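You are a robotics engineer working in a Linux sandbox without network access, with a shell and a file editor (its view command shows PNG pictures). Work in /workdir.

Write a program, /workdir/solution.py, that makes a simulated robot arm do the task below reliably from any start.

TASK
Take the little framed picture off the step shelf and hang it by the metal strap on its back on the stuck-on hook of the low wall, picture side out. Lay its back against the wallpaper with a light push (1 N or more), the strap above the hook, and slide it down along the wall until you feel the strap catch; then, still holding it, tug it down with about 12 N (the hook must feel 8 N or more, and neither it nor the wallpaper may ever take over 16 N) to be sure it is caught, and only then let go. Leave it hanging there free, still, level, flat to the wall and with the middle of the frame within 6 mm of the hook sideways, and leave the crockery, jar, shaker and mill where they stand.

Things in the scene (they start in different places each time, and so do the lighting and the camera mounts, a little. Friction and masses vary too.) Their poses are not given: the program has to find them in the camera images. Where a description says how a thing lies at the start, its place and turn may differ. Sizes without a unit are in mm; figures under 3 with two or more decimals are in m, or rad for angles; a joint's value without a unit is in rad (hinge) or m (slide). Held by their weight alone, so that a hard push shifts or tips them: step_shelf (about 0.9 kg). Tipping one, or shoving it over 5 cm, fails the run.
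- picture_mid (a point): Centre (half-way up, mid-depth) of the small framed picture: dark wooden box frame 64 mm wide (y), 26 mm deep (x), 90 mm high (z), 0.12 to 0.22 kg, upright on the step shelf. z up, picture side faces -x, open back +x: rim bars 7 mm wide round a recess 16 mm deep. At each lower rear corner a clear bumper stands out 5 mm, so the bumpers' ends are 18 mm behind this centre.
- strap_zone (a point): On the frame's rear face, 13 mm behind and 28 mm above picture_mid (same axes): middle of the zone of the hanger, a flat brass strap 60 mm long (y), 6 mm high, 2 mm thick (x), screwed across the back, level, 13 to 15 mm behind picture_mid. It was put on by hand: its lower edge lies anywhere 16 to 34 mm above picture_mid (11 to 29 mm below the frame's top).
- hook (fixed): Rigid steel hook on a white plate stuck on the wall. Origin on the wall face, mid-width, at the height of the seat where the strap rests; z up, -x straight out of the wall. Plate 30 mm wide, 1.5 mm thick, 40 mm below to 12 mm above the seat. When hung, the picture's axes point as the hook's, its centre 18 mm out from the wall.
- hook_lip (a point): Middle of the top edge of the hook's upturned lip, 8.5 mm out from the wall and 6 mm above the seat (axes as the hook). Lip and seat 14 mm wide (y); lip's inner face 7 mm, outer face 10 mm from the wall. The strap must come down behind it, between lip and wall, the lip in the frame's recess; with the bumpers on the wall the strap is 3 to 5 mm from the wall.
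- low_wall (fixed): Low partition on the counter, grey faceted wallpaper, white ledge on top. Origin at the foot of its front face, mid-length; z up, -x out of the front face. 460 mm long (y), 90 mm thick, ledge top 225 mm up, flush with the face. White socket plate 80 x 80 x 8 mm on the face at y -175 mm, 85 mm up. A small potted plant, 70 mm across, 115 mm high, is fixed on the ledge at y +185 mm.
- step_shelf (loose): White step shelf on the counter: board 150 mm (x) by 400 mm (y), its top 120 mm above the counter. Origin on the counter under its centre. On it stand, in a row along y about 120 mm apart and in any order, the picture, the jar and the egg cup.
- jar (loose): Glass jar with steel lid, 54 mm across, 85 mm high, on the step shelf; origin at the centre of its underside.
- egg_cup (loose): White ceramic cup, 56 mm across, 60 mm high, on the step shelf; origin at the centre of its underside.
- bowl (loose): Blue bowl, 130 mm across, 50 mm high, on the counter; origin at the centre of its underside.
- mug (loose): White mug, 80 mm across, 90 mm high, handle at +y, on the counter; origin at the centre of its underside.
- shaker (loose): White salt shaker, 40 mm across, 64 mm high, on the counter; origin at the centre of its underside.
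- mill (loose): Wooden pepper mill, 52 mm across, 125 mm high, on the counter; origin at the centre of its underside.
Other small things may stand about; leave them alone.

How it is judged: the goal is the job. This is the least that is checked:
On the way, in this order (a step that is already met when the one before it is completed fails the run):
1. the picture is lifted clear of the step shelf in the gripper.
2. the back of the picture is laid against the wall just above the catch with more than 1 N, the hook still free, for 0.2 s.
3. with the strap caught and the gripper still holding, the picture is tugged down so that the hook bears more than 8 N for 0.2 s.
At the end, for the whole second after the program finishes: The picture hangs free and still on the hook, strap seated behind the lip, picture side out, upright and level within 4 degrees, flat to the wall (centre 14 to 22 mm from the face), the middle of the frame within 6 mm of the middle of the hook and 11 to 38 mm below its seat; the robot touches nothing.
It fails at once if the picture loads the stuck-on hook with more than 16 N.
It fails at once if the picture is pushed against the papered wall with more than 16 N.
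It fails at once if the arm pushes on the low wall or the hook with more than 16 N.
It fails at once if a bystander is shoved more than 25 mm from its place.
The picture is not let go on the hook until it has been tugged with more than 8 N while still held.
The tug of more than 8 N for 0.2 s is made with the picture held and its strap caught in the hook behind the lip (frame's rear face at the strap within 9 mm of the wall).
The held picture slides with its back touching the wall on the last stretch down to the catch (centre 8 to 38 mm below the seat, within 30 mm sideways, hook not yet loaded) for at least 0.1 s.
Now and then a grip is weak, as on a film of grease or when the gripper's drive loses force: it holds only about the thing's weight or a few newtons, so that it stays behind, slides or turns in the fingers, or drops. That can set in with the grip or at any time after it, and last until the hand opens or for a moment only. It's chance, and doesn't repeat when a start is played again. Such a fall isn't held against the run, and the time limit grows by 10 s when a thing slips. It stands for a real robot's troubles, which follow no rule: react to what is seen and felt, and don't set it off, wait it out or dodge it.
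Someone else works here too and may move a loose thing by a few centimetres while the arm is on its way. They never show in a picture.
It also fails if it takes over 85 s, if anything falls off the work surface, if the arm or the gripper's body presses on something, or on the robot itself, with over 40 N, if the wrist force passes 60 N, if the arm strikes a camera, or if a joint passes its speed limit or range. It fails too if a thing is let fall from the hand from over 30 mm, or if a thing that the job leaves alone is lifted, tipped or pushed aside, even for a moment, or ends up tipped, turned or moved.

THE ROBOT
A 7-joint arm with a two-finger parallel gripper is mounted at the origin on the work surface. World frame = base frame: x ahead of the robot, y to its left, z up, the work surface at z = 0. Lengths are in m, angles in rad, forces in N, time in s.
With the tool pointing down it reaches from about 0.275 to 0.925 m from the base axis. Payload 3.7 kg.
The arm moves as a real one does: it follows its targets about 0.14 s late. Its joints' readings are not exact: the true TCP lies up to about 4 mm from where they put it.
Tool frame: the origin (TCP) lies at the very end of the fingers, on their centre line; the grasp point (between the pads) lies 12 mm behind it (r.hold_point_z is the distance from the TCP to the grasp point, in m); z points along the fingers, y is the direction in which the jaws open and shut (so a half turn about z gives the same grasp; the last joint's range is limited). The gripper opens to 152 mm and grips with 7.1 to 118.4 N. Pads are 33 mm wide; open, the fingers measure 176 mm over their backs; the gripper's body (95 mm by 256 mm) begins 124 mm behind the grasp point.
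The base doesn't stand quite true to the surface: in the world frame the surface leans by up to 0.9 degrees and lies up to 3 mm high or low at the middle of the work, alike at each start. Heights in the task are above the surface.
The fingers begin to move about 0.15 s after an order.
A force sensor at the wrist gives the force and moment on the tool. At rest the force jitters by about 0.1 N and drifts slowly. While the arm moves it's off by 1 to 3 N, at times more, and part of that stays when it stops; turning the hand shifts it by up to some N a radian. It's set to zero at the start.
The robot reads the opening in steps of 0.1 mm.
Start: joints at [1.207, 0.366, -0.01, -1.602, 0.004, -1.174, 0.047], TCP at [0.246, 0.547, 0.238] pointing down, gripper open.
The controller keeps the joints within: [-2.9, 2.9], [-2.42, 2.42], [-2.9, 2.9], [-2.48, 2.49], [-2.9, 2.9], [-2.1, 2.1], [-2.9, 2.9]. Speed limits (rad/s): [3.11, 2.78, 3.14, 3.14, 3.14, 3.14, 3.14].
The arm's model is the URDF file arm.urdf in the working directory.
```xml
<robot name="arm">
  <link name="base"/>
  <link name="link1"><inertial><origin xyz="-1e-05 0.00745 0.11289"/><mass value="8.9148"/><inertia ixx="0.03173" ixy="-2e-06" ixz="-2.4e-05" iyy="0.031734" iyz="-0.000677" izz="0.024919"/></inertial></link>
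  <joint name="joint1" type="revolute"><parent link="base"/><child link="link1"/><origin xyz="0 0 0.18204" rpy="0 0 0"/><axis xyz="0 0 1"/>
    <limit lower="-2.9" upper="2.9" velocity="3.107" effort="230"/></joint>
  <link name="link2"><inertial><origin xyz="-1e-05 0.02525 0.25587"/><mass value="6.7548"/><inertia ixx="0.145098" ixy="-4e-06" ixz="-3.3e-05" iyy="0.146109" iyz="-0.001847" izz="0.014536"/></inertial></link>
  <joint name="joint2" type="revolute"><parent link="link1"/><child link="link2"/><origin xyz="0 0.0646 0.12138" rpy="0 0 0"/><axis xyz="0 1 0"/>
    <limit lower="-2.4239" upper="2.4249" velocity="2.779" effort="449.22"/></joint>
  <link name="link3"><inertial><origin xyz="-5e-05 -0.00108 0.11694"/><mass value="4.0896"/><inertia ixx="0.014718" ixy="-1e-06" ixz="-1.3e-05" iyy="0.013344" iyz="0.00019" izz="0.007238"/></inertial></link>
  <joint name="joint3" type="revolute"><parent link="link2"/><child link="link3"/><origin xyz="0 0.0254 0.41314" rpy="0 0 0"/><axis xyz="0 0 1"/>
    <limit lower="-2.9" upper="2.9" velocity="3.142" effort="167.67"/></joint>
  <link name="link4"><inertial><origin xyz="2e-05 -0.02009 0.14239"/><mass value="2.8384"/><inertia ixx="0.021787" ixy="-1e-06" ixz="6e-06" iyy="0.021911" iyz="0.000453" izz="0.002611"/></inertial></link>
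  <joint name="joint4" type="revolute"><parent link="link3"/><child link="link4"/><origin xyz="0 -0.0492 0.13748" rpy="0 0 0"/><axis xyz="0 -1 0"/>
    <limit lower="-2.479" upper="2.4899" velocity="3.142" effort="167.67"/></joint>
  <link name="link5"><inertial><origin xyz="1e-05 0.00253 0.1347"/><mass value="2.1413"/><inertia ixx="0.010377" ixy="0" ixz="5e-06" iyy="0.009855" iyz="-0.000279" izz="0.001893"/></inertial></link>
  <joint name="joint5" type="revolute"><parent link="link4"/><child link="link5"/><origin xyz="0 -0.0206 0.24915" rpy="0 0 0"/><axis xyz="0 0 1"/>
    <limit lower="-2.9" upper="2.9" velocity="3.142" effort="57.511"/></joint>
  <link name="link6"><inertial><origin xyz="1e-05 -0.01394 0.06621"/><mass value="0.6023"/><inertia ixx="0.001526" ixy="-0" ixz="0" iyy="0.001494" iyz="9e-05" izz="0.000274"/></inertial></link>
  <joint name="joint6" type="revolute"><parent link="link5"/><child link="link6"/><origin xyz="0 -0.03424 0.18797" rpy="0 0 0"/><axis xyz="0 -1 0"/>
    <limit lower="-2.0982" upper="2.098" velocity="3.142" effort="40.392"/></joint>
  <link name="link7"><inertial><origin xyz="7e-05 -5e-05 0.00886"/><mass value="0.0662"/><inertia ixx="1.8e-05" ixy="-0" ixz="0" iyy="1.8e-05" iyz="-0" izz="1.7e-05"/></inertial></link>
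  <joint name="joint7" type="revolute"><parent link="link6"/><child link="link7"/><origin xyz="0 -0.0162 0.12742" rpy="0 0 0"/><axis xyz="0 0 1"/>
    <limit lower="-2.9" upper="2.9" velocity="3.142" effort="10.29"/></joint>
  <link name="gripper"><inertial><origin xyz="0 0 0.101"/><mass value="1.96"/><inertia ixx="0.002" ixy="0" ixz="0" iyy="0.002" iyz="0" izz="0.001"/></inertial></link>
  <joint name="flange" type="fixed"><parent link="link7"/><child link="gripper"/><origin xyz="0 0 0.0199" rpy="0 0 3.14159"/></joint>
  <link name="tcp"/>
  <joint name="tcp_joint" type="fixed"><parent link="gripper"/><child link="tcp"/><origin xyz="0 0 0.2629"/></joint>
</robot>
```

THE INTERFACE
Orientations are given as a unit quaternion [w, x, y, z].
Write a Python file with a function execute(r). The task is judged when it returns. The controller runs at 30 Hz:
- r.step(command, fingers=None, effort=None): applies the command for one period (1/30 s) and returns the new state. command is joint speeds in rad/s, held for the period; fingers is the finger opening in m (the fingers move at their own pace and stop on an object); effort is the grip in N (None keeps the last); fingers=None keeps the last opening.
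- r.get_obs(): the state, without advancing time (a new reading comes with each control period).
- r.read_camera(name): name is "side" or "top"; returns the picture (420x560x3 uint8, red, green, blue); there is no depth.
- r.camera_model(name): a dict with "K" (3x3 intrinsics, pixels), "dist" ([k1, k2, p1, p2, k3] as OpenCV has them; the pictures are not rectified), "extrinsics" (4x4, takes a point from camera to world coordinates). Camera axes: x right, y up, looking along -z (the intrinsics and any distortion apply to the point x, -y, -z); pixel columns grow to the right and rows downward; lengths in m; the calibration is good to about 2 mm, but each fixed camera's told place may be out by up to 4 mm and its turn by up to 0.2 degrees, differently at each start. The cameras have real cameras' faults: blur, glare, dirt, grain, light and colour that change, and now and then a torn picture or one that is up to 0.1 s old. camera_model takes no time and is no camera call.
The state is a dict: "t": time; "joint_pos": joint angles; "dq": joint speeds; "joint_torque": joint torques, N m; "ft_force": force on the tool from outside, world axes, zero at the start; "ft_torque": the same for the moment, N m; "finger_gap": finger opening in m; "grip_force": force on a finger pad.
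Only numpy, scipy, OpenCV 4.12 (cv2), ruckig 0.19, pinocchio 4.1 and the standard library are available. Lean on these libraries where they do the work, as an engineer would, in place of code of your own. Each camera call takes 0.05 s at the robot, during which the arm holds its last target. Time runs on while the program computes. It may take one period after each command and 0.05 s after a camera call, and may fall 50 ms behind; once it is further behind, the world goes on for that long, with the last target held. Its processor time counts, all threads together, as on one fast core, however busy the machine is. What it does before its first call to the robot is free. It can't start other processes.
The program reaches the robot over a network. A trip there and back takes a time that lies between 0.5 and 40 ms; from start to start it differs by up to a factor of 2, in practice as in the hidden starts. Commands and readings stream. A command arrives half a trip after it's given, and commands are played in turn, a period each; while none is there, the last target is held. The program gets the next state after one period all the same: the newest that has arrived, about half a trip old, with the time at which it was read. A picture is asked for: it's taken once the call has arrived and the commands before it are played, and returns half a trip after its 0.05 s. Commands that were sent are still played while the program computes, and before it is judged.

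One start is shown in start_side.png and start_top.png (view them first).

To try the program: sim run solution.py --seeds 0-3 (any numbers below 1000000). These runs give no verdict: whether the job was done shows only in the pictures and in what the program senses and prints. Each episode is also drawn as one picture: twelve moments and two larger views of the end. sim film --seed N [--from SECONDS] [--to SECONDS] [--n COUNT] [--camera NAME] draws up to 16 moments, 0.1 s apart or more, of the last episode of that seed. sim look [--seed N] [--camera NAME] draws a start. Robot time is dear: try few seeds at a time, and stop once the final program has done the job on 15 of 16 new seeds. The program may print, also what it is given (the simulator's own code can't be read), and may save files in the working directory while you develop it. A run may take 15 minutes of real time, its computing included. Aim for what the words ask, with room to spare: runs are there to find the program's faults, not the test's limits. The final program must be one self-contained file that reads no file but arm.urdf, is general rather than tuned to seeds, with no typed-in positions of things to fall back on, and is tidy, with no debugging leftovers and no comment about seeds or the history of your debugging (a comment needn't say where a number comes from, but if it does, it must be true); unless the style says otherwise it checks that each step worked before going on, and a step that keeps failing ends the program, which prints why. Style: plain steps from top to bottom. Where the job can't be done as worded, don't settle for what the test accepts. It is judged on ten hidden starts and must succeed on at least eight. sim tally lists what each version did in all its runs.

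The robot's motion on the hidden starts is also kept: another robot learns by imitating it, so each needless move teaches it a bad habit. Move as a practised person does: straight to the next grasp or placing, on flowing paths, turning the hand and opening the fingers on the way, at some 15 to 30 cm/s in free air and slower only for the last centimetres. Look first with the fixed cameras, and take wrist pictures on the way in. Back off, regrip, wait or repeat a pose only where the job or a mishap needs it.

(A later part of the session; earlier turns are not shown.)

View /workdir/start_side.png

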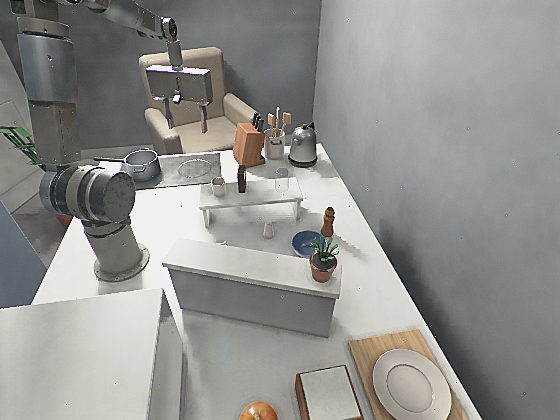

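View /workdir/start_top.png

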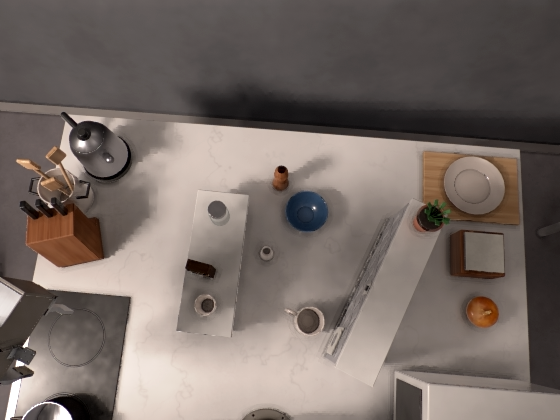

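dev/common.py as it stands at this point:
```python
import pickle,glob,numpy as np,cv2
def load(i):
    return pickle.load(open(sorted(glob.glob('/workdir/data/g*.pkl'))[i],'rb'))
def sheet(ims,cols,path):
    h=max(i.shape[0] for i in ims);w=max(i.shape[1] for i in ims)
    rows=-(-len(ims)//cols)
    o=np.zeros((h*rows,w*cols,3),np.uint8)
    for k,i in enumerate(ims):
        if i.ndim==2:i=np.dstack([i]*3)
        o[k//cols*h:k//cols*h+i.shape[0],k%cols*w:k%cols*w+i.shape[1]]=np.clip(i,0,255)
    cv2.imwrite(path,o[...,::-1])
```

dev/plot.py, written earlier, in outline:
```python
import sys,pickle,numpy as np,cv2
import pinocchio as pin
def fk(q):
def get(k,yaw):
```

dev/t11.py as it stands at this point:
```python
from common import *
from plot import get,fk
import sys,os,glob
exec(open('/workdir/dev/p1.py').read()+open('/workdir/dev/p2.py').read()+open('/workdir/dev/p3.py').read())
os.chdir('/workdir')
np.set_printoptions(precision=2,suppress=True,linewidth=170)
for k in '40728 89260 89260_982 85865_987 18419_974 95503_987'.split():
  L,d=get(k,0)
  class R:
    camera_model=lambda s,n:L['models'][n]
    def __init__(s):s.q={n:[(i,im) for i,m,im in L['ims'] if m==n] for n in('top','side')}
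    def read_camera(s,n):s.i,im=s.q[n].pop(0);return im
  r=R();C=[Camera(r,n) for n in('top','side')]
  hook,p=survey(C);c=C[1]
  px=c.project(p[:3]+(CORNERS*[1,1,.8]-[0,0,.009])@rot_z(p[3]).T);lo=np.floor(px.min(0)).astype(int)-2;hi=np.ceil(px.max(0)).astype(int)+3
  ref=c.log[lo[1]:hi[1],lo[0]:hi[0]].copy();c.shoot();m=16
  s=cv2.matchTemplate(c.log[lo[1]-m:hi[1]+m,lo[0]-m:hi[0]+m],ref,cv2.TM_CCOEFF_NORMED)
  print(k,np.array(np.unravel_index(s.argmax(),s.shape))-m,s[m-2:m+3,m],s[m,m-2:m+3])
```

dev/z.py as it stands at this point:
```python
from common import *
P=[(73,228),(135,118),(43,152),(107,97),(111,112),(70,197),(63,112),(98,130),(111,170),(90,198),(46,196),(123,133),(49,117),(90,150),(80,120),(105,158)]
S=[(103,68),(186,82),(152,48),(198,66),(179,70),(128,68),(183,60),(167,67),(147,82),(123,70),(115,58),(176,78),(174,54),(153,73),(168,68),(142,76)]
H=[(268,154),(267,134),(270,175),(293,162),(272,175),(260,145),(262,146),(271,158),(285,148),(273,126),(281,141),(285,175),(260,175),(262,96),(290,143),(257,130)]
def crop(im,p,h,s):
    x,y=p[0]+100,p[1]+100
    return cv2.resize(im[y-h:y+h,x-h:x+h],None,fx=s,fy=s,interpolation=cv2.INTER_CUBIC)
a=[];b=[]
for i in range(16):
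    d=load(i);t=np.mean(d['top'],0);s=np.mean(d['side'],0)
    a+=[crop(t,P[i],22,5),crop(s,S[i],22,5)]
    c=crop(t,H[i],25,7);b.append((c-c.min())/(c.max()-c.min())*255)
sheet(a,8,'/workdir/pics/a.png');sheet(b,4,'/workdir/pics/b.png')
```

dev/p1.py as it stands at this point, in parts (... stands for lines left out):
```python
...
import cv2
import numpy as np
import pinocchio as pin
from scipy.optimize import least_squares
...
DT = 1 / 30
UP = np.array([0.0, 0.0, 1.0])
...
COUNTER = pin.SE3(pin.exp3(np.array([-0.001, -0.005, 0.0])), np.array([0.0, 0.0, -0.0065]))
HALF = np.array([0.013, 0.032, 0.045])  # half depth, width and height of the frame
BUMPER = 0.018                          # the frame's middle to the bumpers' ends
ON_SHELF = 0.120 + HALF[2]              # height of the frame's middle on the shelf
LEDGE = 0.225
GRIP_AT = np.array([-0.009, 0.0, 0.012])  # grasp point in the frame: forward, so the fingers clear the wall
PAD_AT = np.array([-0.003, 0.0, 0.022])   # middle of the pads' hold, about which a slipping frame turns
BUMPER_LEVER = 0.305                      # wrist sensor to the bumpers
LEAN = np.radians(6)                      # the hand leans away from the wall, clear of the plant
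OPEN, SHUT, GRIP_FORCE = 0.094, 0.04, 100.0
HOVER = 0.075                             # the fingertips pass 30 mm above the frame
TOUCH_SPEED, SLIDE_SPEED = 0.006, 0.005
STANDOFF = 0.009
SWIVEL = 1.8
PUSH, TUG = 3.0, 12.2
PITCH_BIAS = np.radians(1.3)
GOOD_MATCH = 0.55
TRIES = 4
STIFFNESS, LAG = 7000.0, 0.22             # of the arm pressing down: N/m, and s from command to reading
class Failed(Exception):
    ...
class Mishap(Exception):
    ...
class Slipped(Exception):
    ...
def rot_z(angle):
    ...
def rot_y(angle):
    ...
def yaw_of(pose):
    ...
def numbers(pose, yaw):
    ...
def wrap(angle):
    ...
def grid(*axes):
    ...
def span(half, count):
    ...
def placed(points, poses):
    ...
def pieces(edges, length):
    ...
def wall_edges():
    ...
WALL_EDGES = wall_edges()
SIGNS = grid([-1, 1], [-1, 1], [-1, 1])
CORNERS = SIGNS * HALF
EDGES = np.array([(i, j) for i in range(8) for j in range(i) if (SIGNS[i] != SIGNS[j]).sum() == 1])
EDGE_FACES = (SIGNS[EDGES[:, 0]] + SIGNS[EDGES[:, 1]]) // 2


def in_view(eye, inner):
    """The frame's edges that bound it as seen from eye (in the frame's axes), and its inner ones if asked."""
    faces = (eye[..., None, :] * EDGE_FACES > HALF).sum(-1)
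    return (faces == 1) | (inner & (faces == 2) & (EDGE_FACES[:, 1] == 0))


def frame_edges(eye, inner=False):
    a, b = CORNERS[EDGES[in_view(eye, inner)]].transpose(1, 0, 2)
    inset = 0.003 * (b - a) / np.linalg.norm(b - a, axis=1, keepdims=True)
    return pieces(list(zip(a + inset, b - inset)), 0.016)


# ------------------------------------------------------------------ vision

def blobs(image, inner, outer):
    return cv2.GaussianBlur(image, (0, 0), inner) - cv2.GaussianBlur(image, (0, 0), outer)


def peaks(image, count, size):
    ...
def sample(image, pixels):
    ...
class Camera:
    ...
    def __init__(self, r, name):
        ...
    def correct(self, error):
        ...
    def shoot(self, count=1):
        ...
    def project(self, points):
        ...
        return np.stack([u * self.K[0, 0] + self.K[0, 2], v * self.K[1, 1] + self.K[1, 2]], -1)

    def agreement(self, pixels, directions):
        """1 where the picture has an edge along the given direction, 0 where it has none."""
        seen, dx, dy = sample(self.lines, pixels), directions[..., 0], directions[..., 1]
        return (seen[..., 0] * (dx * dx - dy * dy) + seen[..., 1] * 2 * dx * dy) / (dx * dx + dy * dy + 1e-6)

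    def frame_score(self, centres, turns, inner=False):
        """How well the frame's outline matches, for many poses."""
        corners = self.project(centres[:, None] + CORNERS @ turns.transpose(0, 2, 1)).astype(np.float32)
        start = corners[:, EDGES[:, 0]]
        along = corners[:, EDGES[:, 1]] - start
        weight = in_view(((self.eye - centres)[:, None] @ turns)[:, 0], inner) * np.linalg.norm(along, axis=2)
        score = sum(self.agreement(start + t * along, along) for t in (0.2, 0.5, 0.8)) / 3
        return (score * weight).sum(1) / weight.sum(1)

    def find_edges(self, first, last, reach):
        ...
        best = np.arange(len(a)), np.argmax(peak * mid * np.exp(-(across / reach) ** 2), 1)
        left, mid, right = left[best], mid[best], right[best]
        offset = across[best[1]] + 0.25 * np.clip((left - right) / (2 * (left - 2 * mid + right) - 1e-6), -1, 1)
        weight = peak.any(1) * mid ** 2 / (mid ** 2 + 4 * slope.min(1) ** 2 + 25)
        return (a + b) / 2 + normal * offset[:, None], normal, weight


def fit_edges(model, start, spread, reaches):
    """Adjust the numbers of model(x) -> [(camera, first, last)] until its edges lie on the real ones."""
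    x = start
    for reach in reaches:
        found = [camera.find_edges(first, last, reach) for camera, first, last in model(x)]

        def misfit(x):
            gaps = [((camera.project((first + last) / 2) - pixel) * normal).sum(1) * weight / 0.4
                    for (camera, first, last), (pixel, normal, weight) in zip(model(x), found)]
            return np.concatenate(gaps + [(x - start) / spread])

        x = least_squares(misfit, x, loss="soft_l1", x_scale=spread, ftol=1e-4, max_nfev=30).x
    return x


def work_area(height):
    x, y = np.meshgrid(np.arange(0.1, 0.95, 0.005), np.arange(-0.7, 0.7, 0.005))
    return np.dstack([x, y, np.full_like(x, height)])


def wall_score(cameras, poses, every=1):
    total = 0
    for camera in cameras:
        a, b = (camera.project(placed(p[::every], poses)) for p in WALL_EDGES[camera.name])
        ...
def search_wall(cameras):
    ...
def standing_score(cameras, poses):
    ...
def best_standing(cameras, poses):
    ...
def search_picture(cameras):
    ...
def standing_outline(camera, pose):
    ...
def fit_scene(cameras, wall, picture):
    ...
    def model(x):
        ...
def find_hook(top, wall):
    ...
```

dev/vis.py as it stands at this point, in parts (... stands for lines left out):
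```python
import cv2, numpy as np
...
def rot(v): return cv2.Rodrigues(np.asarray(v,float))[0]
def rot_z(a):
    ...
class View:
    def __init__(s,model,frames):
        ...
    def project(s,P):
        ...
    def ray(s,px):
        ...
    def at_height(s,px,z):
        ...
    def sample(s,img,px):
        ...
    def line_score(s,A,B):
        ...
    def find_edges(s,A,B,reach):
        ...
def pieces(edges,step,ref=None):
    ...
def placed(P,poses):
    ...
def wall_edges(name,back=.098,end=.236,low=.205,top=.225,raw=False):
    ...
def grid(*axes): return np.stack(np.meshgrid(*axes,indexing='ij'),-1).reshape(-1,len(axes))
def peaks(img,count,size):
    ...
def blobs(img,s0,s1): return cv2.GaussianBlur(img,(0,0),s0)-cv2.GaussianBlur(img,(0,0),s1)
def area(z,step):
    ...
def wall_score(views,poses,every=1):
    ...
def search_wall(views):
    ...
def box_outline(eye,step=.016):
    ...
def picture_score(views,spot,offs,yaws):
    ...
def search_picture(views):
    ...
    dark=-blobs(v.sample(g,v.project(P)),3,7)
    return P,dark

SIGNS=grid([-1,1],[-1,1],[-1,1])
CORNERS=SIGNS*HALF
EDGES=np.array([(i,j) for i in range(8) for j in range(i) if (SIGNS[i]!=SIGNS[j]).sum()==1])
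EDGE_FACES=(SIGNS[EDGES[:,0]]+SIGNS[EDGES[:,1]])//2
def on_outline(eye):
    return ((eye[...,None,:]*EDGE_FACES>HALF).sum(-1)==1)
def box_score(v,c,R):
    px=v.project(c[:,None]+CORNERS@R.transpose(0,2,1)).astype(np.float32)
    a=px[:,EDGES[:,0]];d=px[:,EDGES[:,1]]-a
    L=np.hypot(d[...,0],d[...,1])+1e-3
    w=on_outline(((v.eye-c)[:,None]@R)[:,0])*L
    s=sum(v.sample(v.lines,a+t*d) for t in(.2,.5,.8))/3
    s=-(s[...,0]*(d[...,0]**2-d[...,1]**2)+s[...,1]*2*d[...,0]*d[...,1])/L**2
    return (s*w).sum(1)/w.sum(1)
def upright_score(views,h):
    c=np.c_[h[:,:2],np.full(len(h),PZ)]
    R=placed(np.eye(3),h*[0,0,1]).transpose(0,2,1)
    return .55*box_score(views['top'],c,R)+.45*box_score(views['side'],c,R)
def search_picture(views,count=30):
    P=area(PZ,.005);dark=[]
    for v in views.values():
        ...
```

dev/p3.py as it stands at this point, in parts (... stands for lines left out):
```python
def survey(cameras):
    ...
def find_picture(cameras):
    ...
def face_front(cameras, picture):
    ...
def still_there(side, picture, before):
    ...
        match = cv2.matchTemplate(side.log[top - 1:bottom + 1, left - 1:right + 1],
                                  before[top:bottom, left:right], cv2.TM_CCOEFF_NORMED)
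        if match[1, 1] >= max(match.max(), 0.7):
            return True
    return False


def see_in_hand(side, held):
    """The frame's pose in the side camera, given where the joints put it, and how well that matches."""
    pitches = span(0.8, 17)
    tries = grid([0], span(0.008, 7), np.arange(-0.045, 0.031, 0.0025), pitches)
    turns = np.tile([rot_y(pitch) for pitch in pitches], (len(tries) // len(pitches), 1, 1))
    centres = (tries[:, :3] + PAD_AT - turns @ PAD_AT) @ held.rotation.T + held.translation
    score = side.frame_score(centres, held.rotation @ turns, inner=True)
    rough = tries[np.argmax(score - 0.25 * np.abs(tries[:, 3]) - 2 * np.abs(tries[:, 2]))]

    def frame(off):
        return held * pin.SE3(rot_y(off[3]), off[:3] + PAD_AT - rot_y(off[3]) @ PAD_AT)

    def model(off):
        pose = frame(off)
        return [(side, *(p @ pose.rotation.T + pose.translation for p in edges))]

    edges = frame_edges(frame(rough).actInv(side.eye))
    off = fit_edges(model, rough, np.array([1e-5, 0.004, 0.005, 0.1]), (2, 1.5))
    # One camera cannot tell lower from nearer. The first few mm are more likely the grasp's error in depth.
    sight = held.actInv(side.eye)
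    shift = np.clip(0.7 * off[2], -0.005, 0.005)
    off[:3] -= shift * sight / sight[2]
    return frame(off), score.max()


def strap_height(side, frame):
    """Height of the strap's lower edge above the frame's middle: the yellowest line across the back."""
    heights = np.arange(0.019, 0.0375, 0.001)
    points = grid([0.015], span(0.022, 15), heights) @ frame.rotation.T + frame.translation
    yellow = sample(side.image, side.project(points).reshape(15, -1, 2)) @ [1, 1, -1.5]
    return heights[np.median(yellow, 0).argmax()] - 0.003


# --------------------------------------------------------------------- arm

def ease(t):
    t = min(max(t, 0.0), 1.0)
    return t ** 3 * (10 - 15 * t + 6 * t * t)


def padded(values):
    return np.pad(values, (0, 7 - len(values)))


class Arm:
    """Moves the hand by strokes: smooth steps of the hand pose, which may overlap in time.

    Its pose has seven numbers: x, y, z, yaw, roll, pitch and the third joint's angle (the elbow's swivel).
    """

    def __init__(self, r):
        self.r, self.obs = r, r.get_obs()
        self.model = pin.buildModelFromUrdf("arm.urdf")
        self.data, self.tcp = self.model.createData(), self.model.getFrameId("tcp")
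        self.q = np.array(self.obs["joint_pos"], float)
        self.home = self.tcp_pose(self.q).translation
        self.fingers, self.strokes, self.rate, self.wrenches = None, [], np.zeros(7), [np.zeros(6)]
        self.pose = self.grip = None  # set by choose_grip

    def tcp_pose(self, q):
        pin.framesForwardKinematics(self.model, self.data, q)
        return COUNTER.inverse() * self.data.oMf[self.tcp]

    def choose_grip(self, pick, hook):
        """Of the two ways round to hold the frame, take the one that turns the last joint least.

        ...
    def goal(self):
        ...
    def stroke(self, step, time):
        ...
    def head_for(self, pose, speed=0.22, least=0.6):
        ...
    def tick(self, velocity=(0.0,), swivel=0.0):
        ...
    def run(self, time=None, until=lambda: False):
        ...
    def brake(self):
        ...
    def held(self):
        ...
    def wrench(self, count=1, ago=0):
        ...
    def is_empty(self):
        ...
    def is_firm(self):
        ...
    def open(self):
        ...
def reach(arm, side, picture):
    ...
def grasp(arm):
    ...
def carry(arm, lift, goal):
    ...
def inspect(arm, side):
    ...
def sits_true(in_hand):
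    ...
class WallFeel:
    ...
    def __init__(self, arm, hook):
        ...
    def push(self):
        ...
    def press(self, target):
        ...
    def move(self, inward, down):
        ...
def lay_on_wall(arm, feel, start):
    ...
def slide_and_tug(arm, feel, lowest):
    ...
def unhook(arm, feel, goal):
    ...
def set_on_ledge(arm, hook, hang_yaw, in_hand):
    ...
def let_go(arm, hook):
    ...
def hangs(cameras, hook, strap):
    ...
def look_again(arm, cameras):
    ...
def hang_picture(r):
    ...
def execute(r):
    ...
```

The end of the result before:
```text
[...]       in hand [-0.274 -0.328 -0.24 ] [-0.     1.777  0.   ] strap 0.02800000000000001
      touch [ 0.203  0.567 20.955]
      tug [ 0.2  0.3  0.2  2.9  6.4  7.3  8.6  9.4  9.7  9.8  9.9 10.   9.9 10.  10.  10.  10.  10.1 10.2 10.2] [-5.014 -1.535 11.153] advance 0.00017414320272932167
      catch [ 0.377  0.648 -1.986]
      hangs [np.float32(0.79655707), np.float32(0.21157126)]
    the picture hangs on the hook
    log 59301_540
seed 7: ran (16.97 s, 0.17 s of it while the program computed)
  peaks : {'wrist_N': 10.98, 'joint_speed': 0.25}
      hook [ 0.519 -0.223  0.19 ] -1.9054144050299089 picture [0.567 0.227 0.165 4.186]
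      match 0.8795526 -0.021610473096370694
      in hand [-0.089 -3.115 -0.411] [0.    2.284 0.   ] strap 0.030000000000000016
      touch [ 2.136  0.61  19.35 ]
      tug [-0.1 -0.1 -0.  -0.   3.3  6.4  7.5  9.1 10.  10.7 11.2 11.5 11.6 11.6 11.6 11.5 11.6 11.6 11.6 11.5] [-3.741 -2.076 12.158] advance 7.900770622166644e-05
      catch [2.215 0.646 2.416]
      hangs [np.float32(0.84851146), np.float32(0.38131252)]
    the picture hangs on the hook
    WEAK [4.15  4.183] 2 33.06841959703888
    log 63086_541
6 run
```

```bash
cd /workdir/dev; cat > hand.py <<'E'
# offline re-run of the in-hand fit on all logged frames
from common import *
from plot import get,fk
import sys,os,glob
exec(open('/workdir/dev/p1.py').read()+open('/workdir/dev/p2.py').read()+open('/workdir/dev/p3.py').read())
os.chdir('/workdir')
np.set_printoptions(precision=2,suppress=True,linewidth=170)
def cases(keys):
 for k in keys:
  L,d=get(k,0)
  class R:
    hold_point_z=L['hold_point_z']
    camera_model=lambda s,n:L['models'][n]
    def __init__(s):s.q={n:[(i,im) for i,m,im in L['ims'] if m==n] for n in('top','side')}
    def read_camera(s,n):s.i,im=s.q[n].pop(0);return im
    get_obs=lambda s:L['log'][0]
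  r=R();C=[Camera(r,n) for n in('top','side')];arm=Arm(r)
  hook,p=survey(C);c=C[1];G={}
  for i,im in r.q['side']:G.setdefault(i,[]).append(im)
  for i,g in G.items():
    if len(g)<2 or i>=len(L['log']) or L['log'][i]['finger_gap']>.07:continue
    r.q['side']=[(i,im) for im in g];c.shoot(len(g));tcp=arm.tcp_pose(L['log'][i]['joint_pos']);Ts=[]
    for flip in(0,np.pi):
      turn=rot_y(np.pi-LEAN)@rot_z(flip);Ts.append(tcp*pin.SE3(turn,GRIP_AT+turn[:,2]*r.hold_point_z).inverse())
    yield k,i,c,max(Ts,key=lambda T:T.rotation[2,2]),hook,C,L
def draw(c,P,A,B,txt='',s=7,h=24):
    u,v=c.project(P.translation).astype(int)
    im=cv2.resize(c.image[v-h:v+h,u-h:u+h],None,fx=s,fy=s,interpolation=cv2.INTER_CUBIC).clip(0,255).astype(np.uint8)
    for a,b in zip(*[((c.project(X@P.rotation.T+P.translation)-[u-h,v-h]+.5)*s).astype(int) for X in(A,B)]):cv2.line(im,a,b,(0,255,0))
    cv2.putText(im,txt,(2,12),0,.45,(255,0,0));return im
def keys(): return sys.argv[1:] or [os.path.basename(f)[:-4] for f in sorted(glob.glob('/workdir/runs/*_*.pkl'),key=os.path.getmtime)]
if __name__=='__main__':
  ims=[]
  for k,i,c,T,hook,C,L in cases(keys()):
    P,m=see_in_hand(c,T);o=T.actInv(P)
    print(k,i,o.translation*1e3,np.degrees(pin.log3(o.rotation)[1]).round(1),round(m,2),round(strap_height(c,P),3),round(facing([c],P.translation,P.rotation),2))
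    ims.append(draw(c,P,*frame_edges(P.actInv(c.eye)),k))
  sheet(ims[-20:],5,'/workdir/pics/a.png')
E
python hand.py
```

View /workdir/pics/a.png

```bash
cd /workdir/dev; python plot.py 18419_535 -1.8078 7 20 b; python plot.py 78845_547 -1.8916 2 32 c; cd ..; sim film --seed 3 --from 8 --to 18 --n 16 --camera side
```

View /workdir/pics/b.png

View /workdir/pics/c.png

```text
89260_982 187 [-0.17 -0.35 -0.25] 1.5 0.91 0.031 0.3
95503_987 231 [ 4.18 -2.35 -2.67] 1.4 0.74 0.029 0.24
85865_987 200 [-2.89  2.19  0.84] 2.1 0.78 0.034 0.3
85865_526 198 [-2.74  9.07  0.78] 2.1 0.79 0.034 0.3
95503_528 229 [ 3.83 -2.76 -2.04] 1.4 0.71 0.028 0.3
18419_535 196 [ -1.46  -0.43 -13.01] 17.5 0.84 0.032 0.12
59301_540 196 [-0.27 -0.33 -0.24] 1.8 0.81 0.028 0.29
63086_541 187 [-0.09 -3.11 -0.41] 2.3 0.88 0.03 -0.02
78845_547 330 [ 2.58 -1.85 -1.58] 2.7 0.8 0.034 0.2
78845_547 577 [-0. -0.  0.] 0.0 0.79 0.032 0.17
```

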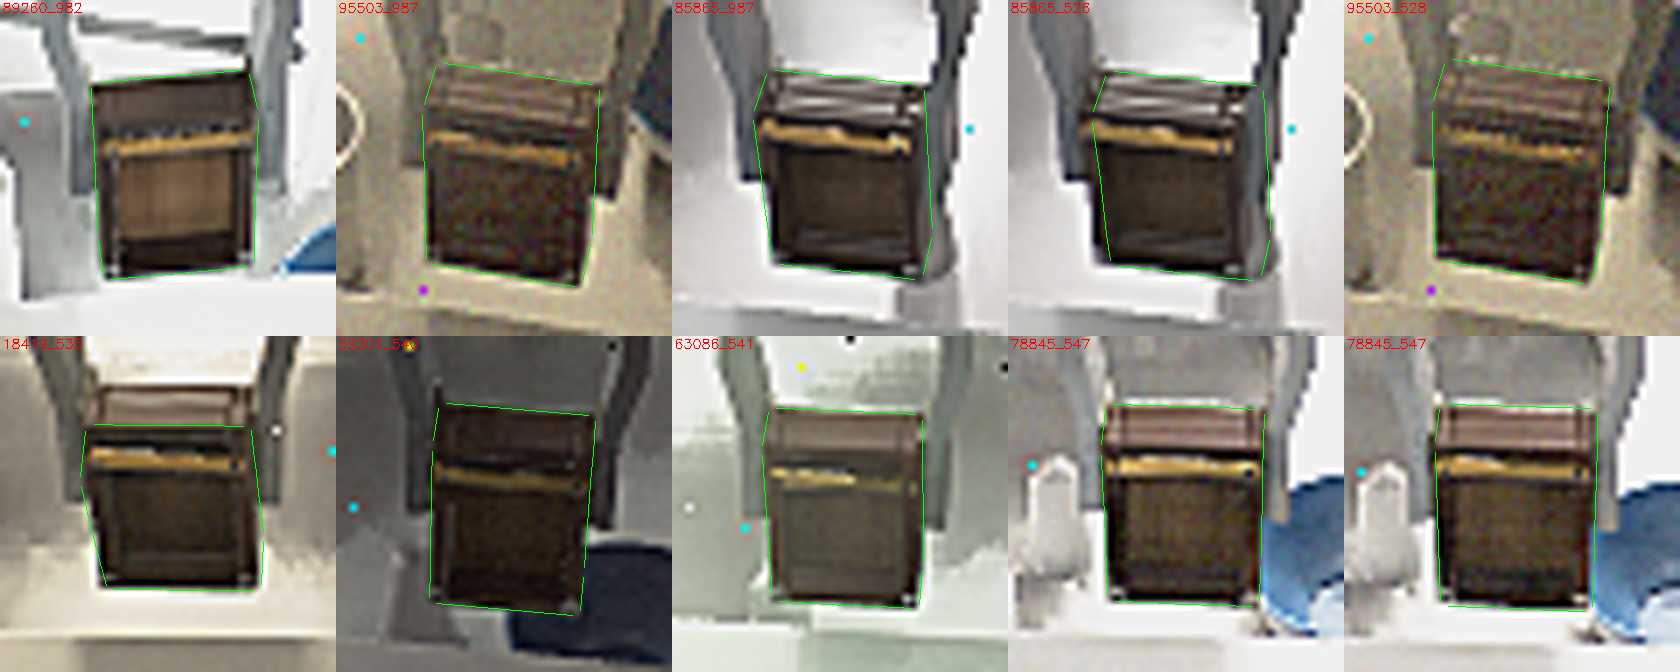

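```text
picture: /workdir/pics/part_1_3.png
```

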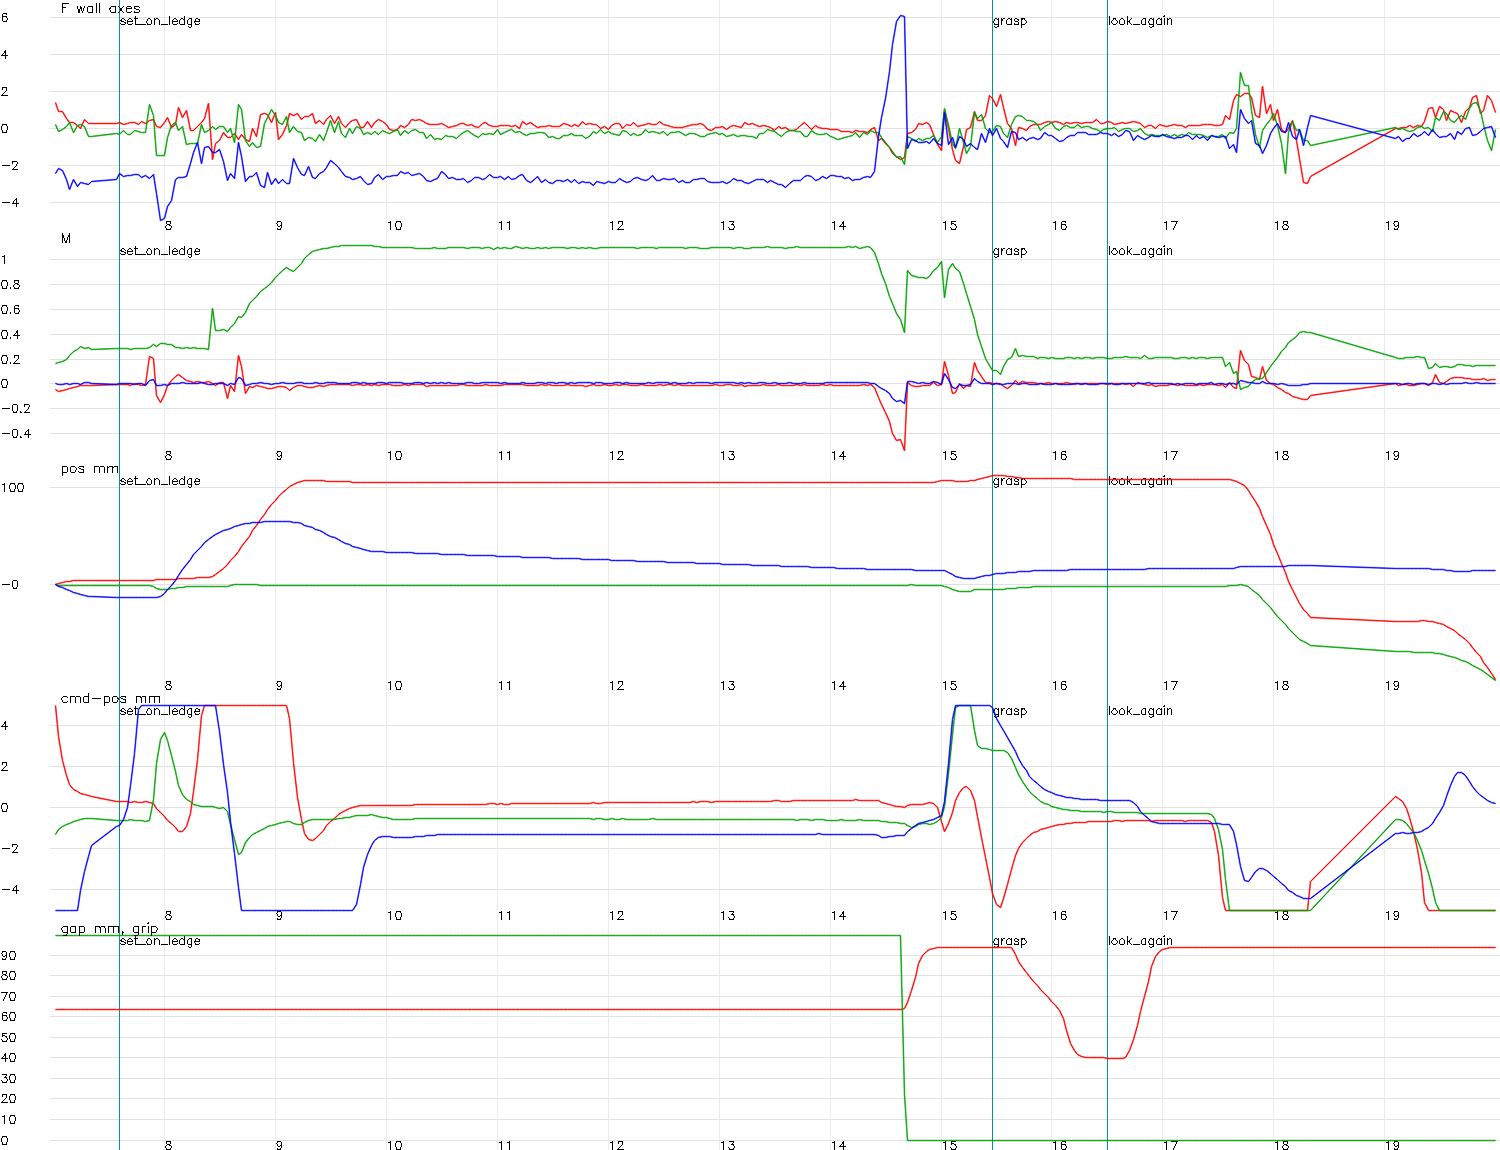

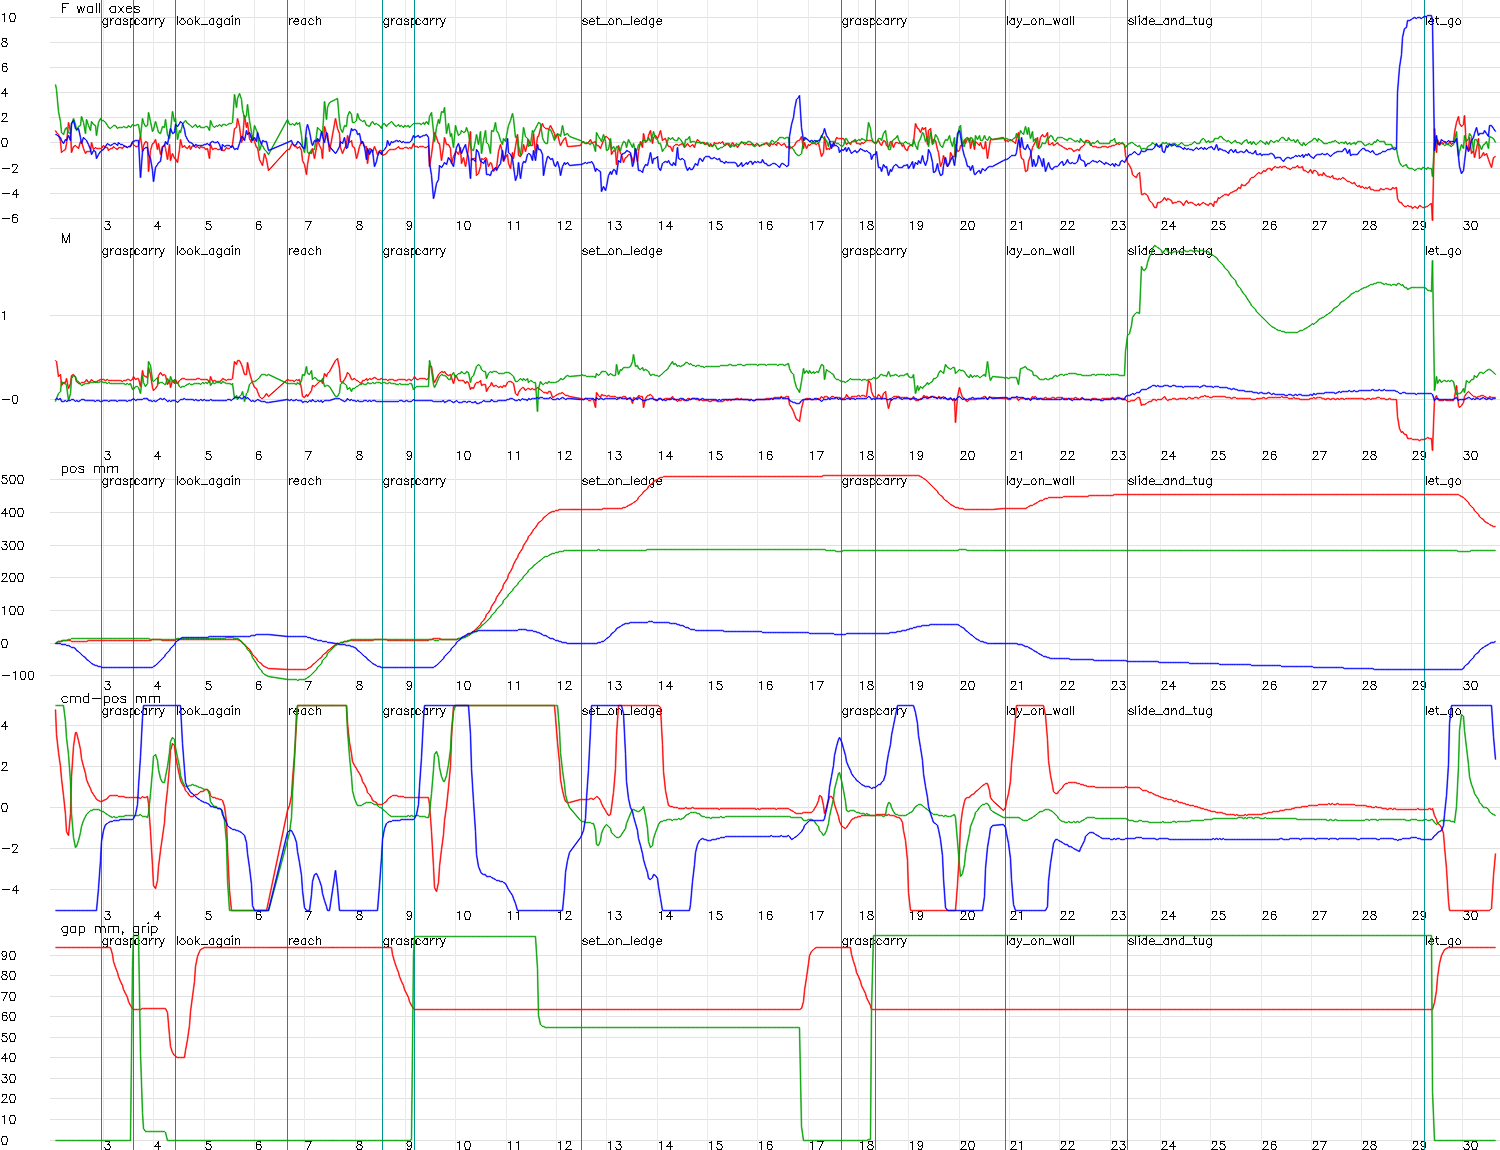

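```bash
cd /workdir/dev; python - <<'E'
s=open('p1.py').read()
old=s[s.index('def fit_edges'):s.index('def work_area')]
new='''def fit_edges(model, start, spread, reaches):
    """Adjust the numbers of model(x) -> [(camera, first, last)] until its edges lie on the real ones.

    spread says how far each number may be expected to lie from start.
    """
    change = np.zeros(len(start))
    for reach in reaches:
        found = [camera.find_edges(first, last, reach) for camera, first, last in model(start + change * spread)]

        def misfit(change):
            gaps = [((camera.project((first + last) / 2) - pixel) * normal).sum(1) * weight / 0.4
                    for (camera, first, last), (pixel, normal, weight) in zip(model(start + change * spread), found)]
            return np.concatenate(gaps + [change])

        change = least_squares(misfit, change, loss="soft_l1", ftol=1e-4, max_nfev=30).x
    return start + change * spread


'''
s=s.replace(old,new)
a=s.index('def in_view');b=s.index('# ------------------------------------------------------------------ vision')
s=s[:a]+'''def on_outline(eye):
    """Which of the frame's edges bound it as seen from eye (given in the frame's axes)."""
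    return (eye[..., None, :] * EDGE_FACES > HALF).sum(-1) == 1


def outline(eye):
    a, b = CORNERS[EDGES[on_outline(eye)]].transpose(1, 0, 2)
    inset = 0.003 * (b - a) / np.linalg.norm(b - a, axis=1, keepdims=True)
    return pieces(list(zip(a + inset, b - inset)), 0.016)


'''+s[b:]
s=s.replace(', inner=False):','):').replace('in_view(((self.eye - centres)[:, None] @ turns)[:, 0], inner)','on_outline(((self.eye - centres)[:, None] @ turns)[:, 0])').replace('frame_edges(','outline(')
open('p1.py','w').write(s)
s=open('p3.py').read()
a=s.index('def see_in_hand');b=s.index('def strap_height')
s=s[:a]+'''def see_in_hand(side, held):
    """The frame's pose in the side camera, given where the joints put it, and how clearly it shows.

    The fingers leave it free only to slide and to pitch, so its level edges stay level: they are
    looked for in one profile up the middle of its back, and then its sides in one profile across.
    """
    def profile(image, pose, y, z, axis):
        points = grid([HALF[0]], y, z) @ pose.rotation.T + pose.translation
        return sample(image, side.project(points).reshape(len(y), len(z), 2)).mean(axis)

    def clear(step):
        return np.tanh(np.maximum(step, 0) / 0.6)

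    def frame(sideways, slide, pitch):
        return held * pin.SE3(rot_y(pitch), PAD_AT - rot_y(pitch) @ PAD_AT + [0, sideways, slide])

    eye = held.actInv(side.eye)
    heights = np.arange(-0.12, 0.13, 0.0005)
    column = profile(side.log, held, span(0.018, 13), heights, 0)
    step = np.roll(column, -6, 0) - np.roll(column, 6, 0)
    lighter, change = step.mean(1), np.abs(step).max(1)
    yellow = cv2.GaussianBlur(profile(side.image, held, span(0.018, 13), heights, 0) @ [1, 0.6, -1.6], (1, 0), 4)
    slide, pitch = grid(np.arange(-0.048, 0.03, 0.0005), span(0.8, 129)).T

    def at(values, x, z):
        """The profile where the frame's level line through (x, z) shows, for each slide and pitch."""
        x, z, cos, sin = x - PAD_AT[0], z - PAD_AT[2], np.cos(pitch), np.sin(pitch)
        x, z = PAD_AT[0] + cos * x + sin * z, PAD_AT[2] - sin * x + cos * z + slide
        return np.interp(z + (HALF[0] - x) * (eye[2] - z) / (eye[0] - x), heights, values.ravel())

    strap = np.max([at(yellow, 0.015, z) for z in np.arange(0.019, 0.038, 0.002)], 0)
    match = (clear(-at(lighter, HALF[0], -HALF[2])) + clear(at(change, -HALF[0], HALF[2]))
             + 0.5 * clear(at(lighter, HALF[0], HALF[2])) + 0.5 * strap / max(strap.max(), 1)) / 3
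    slipped = np.clip(np.abs(pitch) / 0.06 - 1, 0, 1) + np.clip(np.abs(slide) / 0.006 - 1, 0, 1)
    best = np.argmax(match - 0.05 * slipped - 0.15 * np.abs(pitch))
    rough = frame(0, slide[best], pitch[best])

    # The sides, below the fingers. Where a side face is in view, the frame's outline is that much wider.
    across = span(0.06, 241)
    row = profile(side.log, rough, across, np.linspace(-0.038, -0.008, 11), 1).mean(1)
    lighter, sideways = np.roll(row, -4) - np.roll(row, 4), span(0.01, 41)
    eye = rough.actInv(side.eye)
    flank = 2 * HALF[0] * eye[1] / eye[0]
    sides = (clear(np.interp(sideways + HALF[1] + max(flank, 0), across, lighter))
             + clear(-np.interp(sideways - HALF[1] + min(flank, 0), across, lighter)))
    start = np.array([sideways[np.argmax(sides - (sideways / 0.015) ** 2)], slide[best], pitch[best]])

    def model(x):
        pose = frame(*x)
        return [(side, *(p @ pose.rotation.T + pose.translation for p in edges))]

    edges = outline(eye)
    found = fit_edges(model, start, np.array([0.002, 0.003, 0.05]), (1.5, 1.2))
    # One camera cannot tell lower from nearer. The first few mm are more likely the grasp's error in depth.
    pose = frame(*found)
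    sight = side.eye - pose.translation
    pose.translation = pose.translation - np.clip(0.7 * found[1], -0.005, 0.005) * sight / sight[2]
    return pose, match[best]


'''+s[b:]
open('p3.py','w').write(s)
E
sed -i 's/frame_edges/outline/g' hand.py v3.py; python hand.py
cat > tug.py <<'E'
from plot import *
import glob,os
np.set_printoptions(precision=2,suppress=True,linewidth=170)
for f in sorted(glob.glob('/workdir/runs/*_*.pkl'),key=os.path.getmtime):
  k=os.path.basename(f)[:-4];L,d=get(k,0);m=[i for i,n in L['marks'] if n=='let_go']
  if not m:continue
  e=m[-1];F=d['f'][:e,2];i=e-1
  while F[i]>F[e-1]-8:i-=1
  base=np.median(F[i-14:i-4]);i=e-1
  while F[i]-base>2.5:i-=1
  i+=1;ez=(d['p']-d['pc'])[:,2]*1e3;v=-(d['pc'][i,2]-d['pc'][i-10,2])*3000
  q=L['log'][i]['joint_pos'];J=pin.computeFrameJacobian(M,D,q,M.getFrameId('tcp'),pin.LOCAL_WORLD_ALIGNED)[2]
  fin=F[e-1]-base;trav=(d['pc'][i,2]-d['pc'][e-1,2])*1e3;mv=(d['p'][i-1,2]-d['p'][e-1,2])*1e3
  print(k,'r %.3f v %.1f first %.1f final %.1f peak %.1f extra %.2f moved %.2f lag %.2f endgap %.2f'%(np.hypot(*d['p'][i,:2]),v,F[i]-base,fin,d['f'][i:e+8,2].max()-base,trav,mv,ez[i-3],ez[e-1]),J[[1,3,5]],'K %.1f'%(1e-3/(J[1]**2/4900+J[3]**2/2300)),'dt %.3f'%(L['log'][0]['t']))
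E
python tug.py
```

View /workdir/pics/a.png

```text
89260_982 187 [-0.23 -0.53 -0.19] 1.4 0.83 0.031 0.3
95503_987 231 [ 4.17 -2.46 -2.57] 1.3 0.71 0.029 0.23
85865_987 200 [-2.96  2.42  0.88] 2.0 0.91 0.034 0.3
85865_526 198 [-2.93  2.14  0.83] 2.2 0.92 0.034 0.3
95503_528 229 [ 3.74 -2.8  -1.96] 1.1 0.74 0.028 0.3
18419_535 196 [-0.56 -0.23 -0.27] 2.5 0.97 0.029 0.3
59301_540 196 [-0.2  -0.14 -0.16] 1.2 0.79 0.028 0.3
63086_541 187 [-0.16 -3.14 -0.35] 2.1 0.87 0.03 -0.03
78845_547 330 [ 2.58 -2.   -1.57] 2.6 0.91 0.034 0.21
78845_547 577 [ 0.14 -1.54 -0.56] 2.6 0.88 0.034 0.19
85865_526 r 0.494 v 5.0 first 7.1 final 13.9 peak 14.0 extra -0.00 moved 0.14 lag 1.37 endgap 1.38 [-0.49  0.34 -0.  ] K 10.0 dt 0.633
95503_528 r 0.612 v 5.0 first 4.5 final 9.7 peak 10.1 extra 0.24 moved 0.22 lag 1.47 endgap 1.65 [-0.61  0.38 -0.  ] K 7.3 dt 0.625
59301_540 r 0.598 v 5.0 first 2.9 final 10.2 peak 10.9 extra 0.26 moved 0.28 lag 1.46 endgap 1.61 [-0.6   0.37 -0.  ] K 7.6 dt 0.692
63086_541 r 0.567 v 5.0 first 3.3 final 11.5 peak 11.6 extra 0.06 moved 0.27 lag 1.50 endgap 1.45 [-0.56  0.36 -0.01] K 8.3 dt 0.717
78845_547 r 0.594 v 5.0 first 4.8 final 10.8 peak 10.9 extra 0.08 moved 0.22 lag 1.52 endgap 1.56 [-0.59  0.36 -0.  ] K 7.8 dt 0.742
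```

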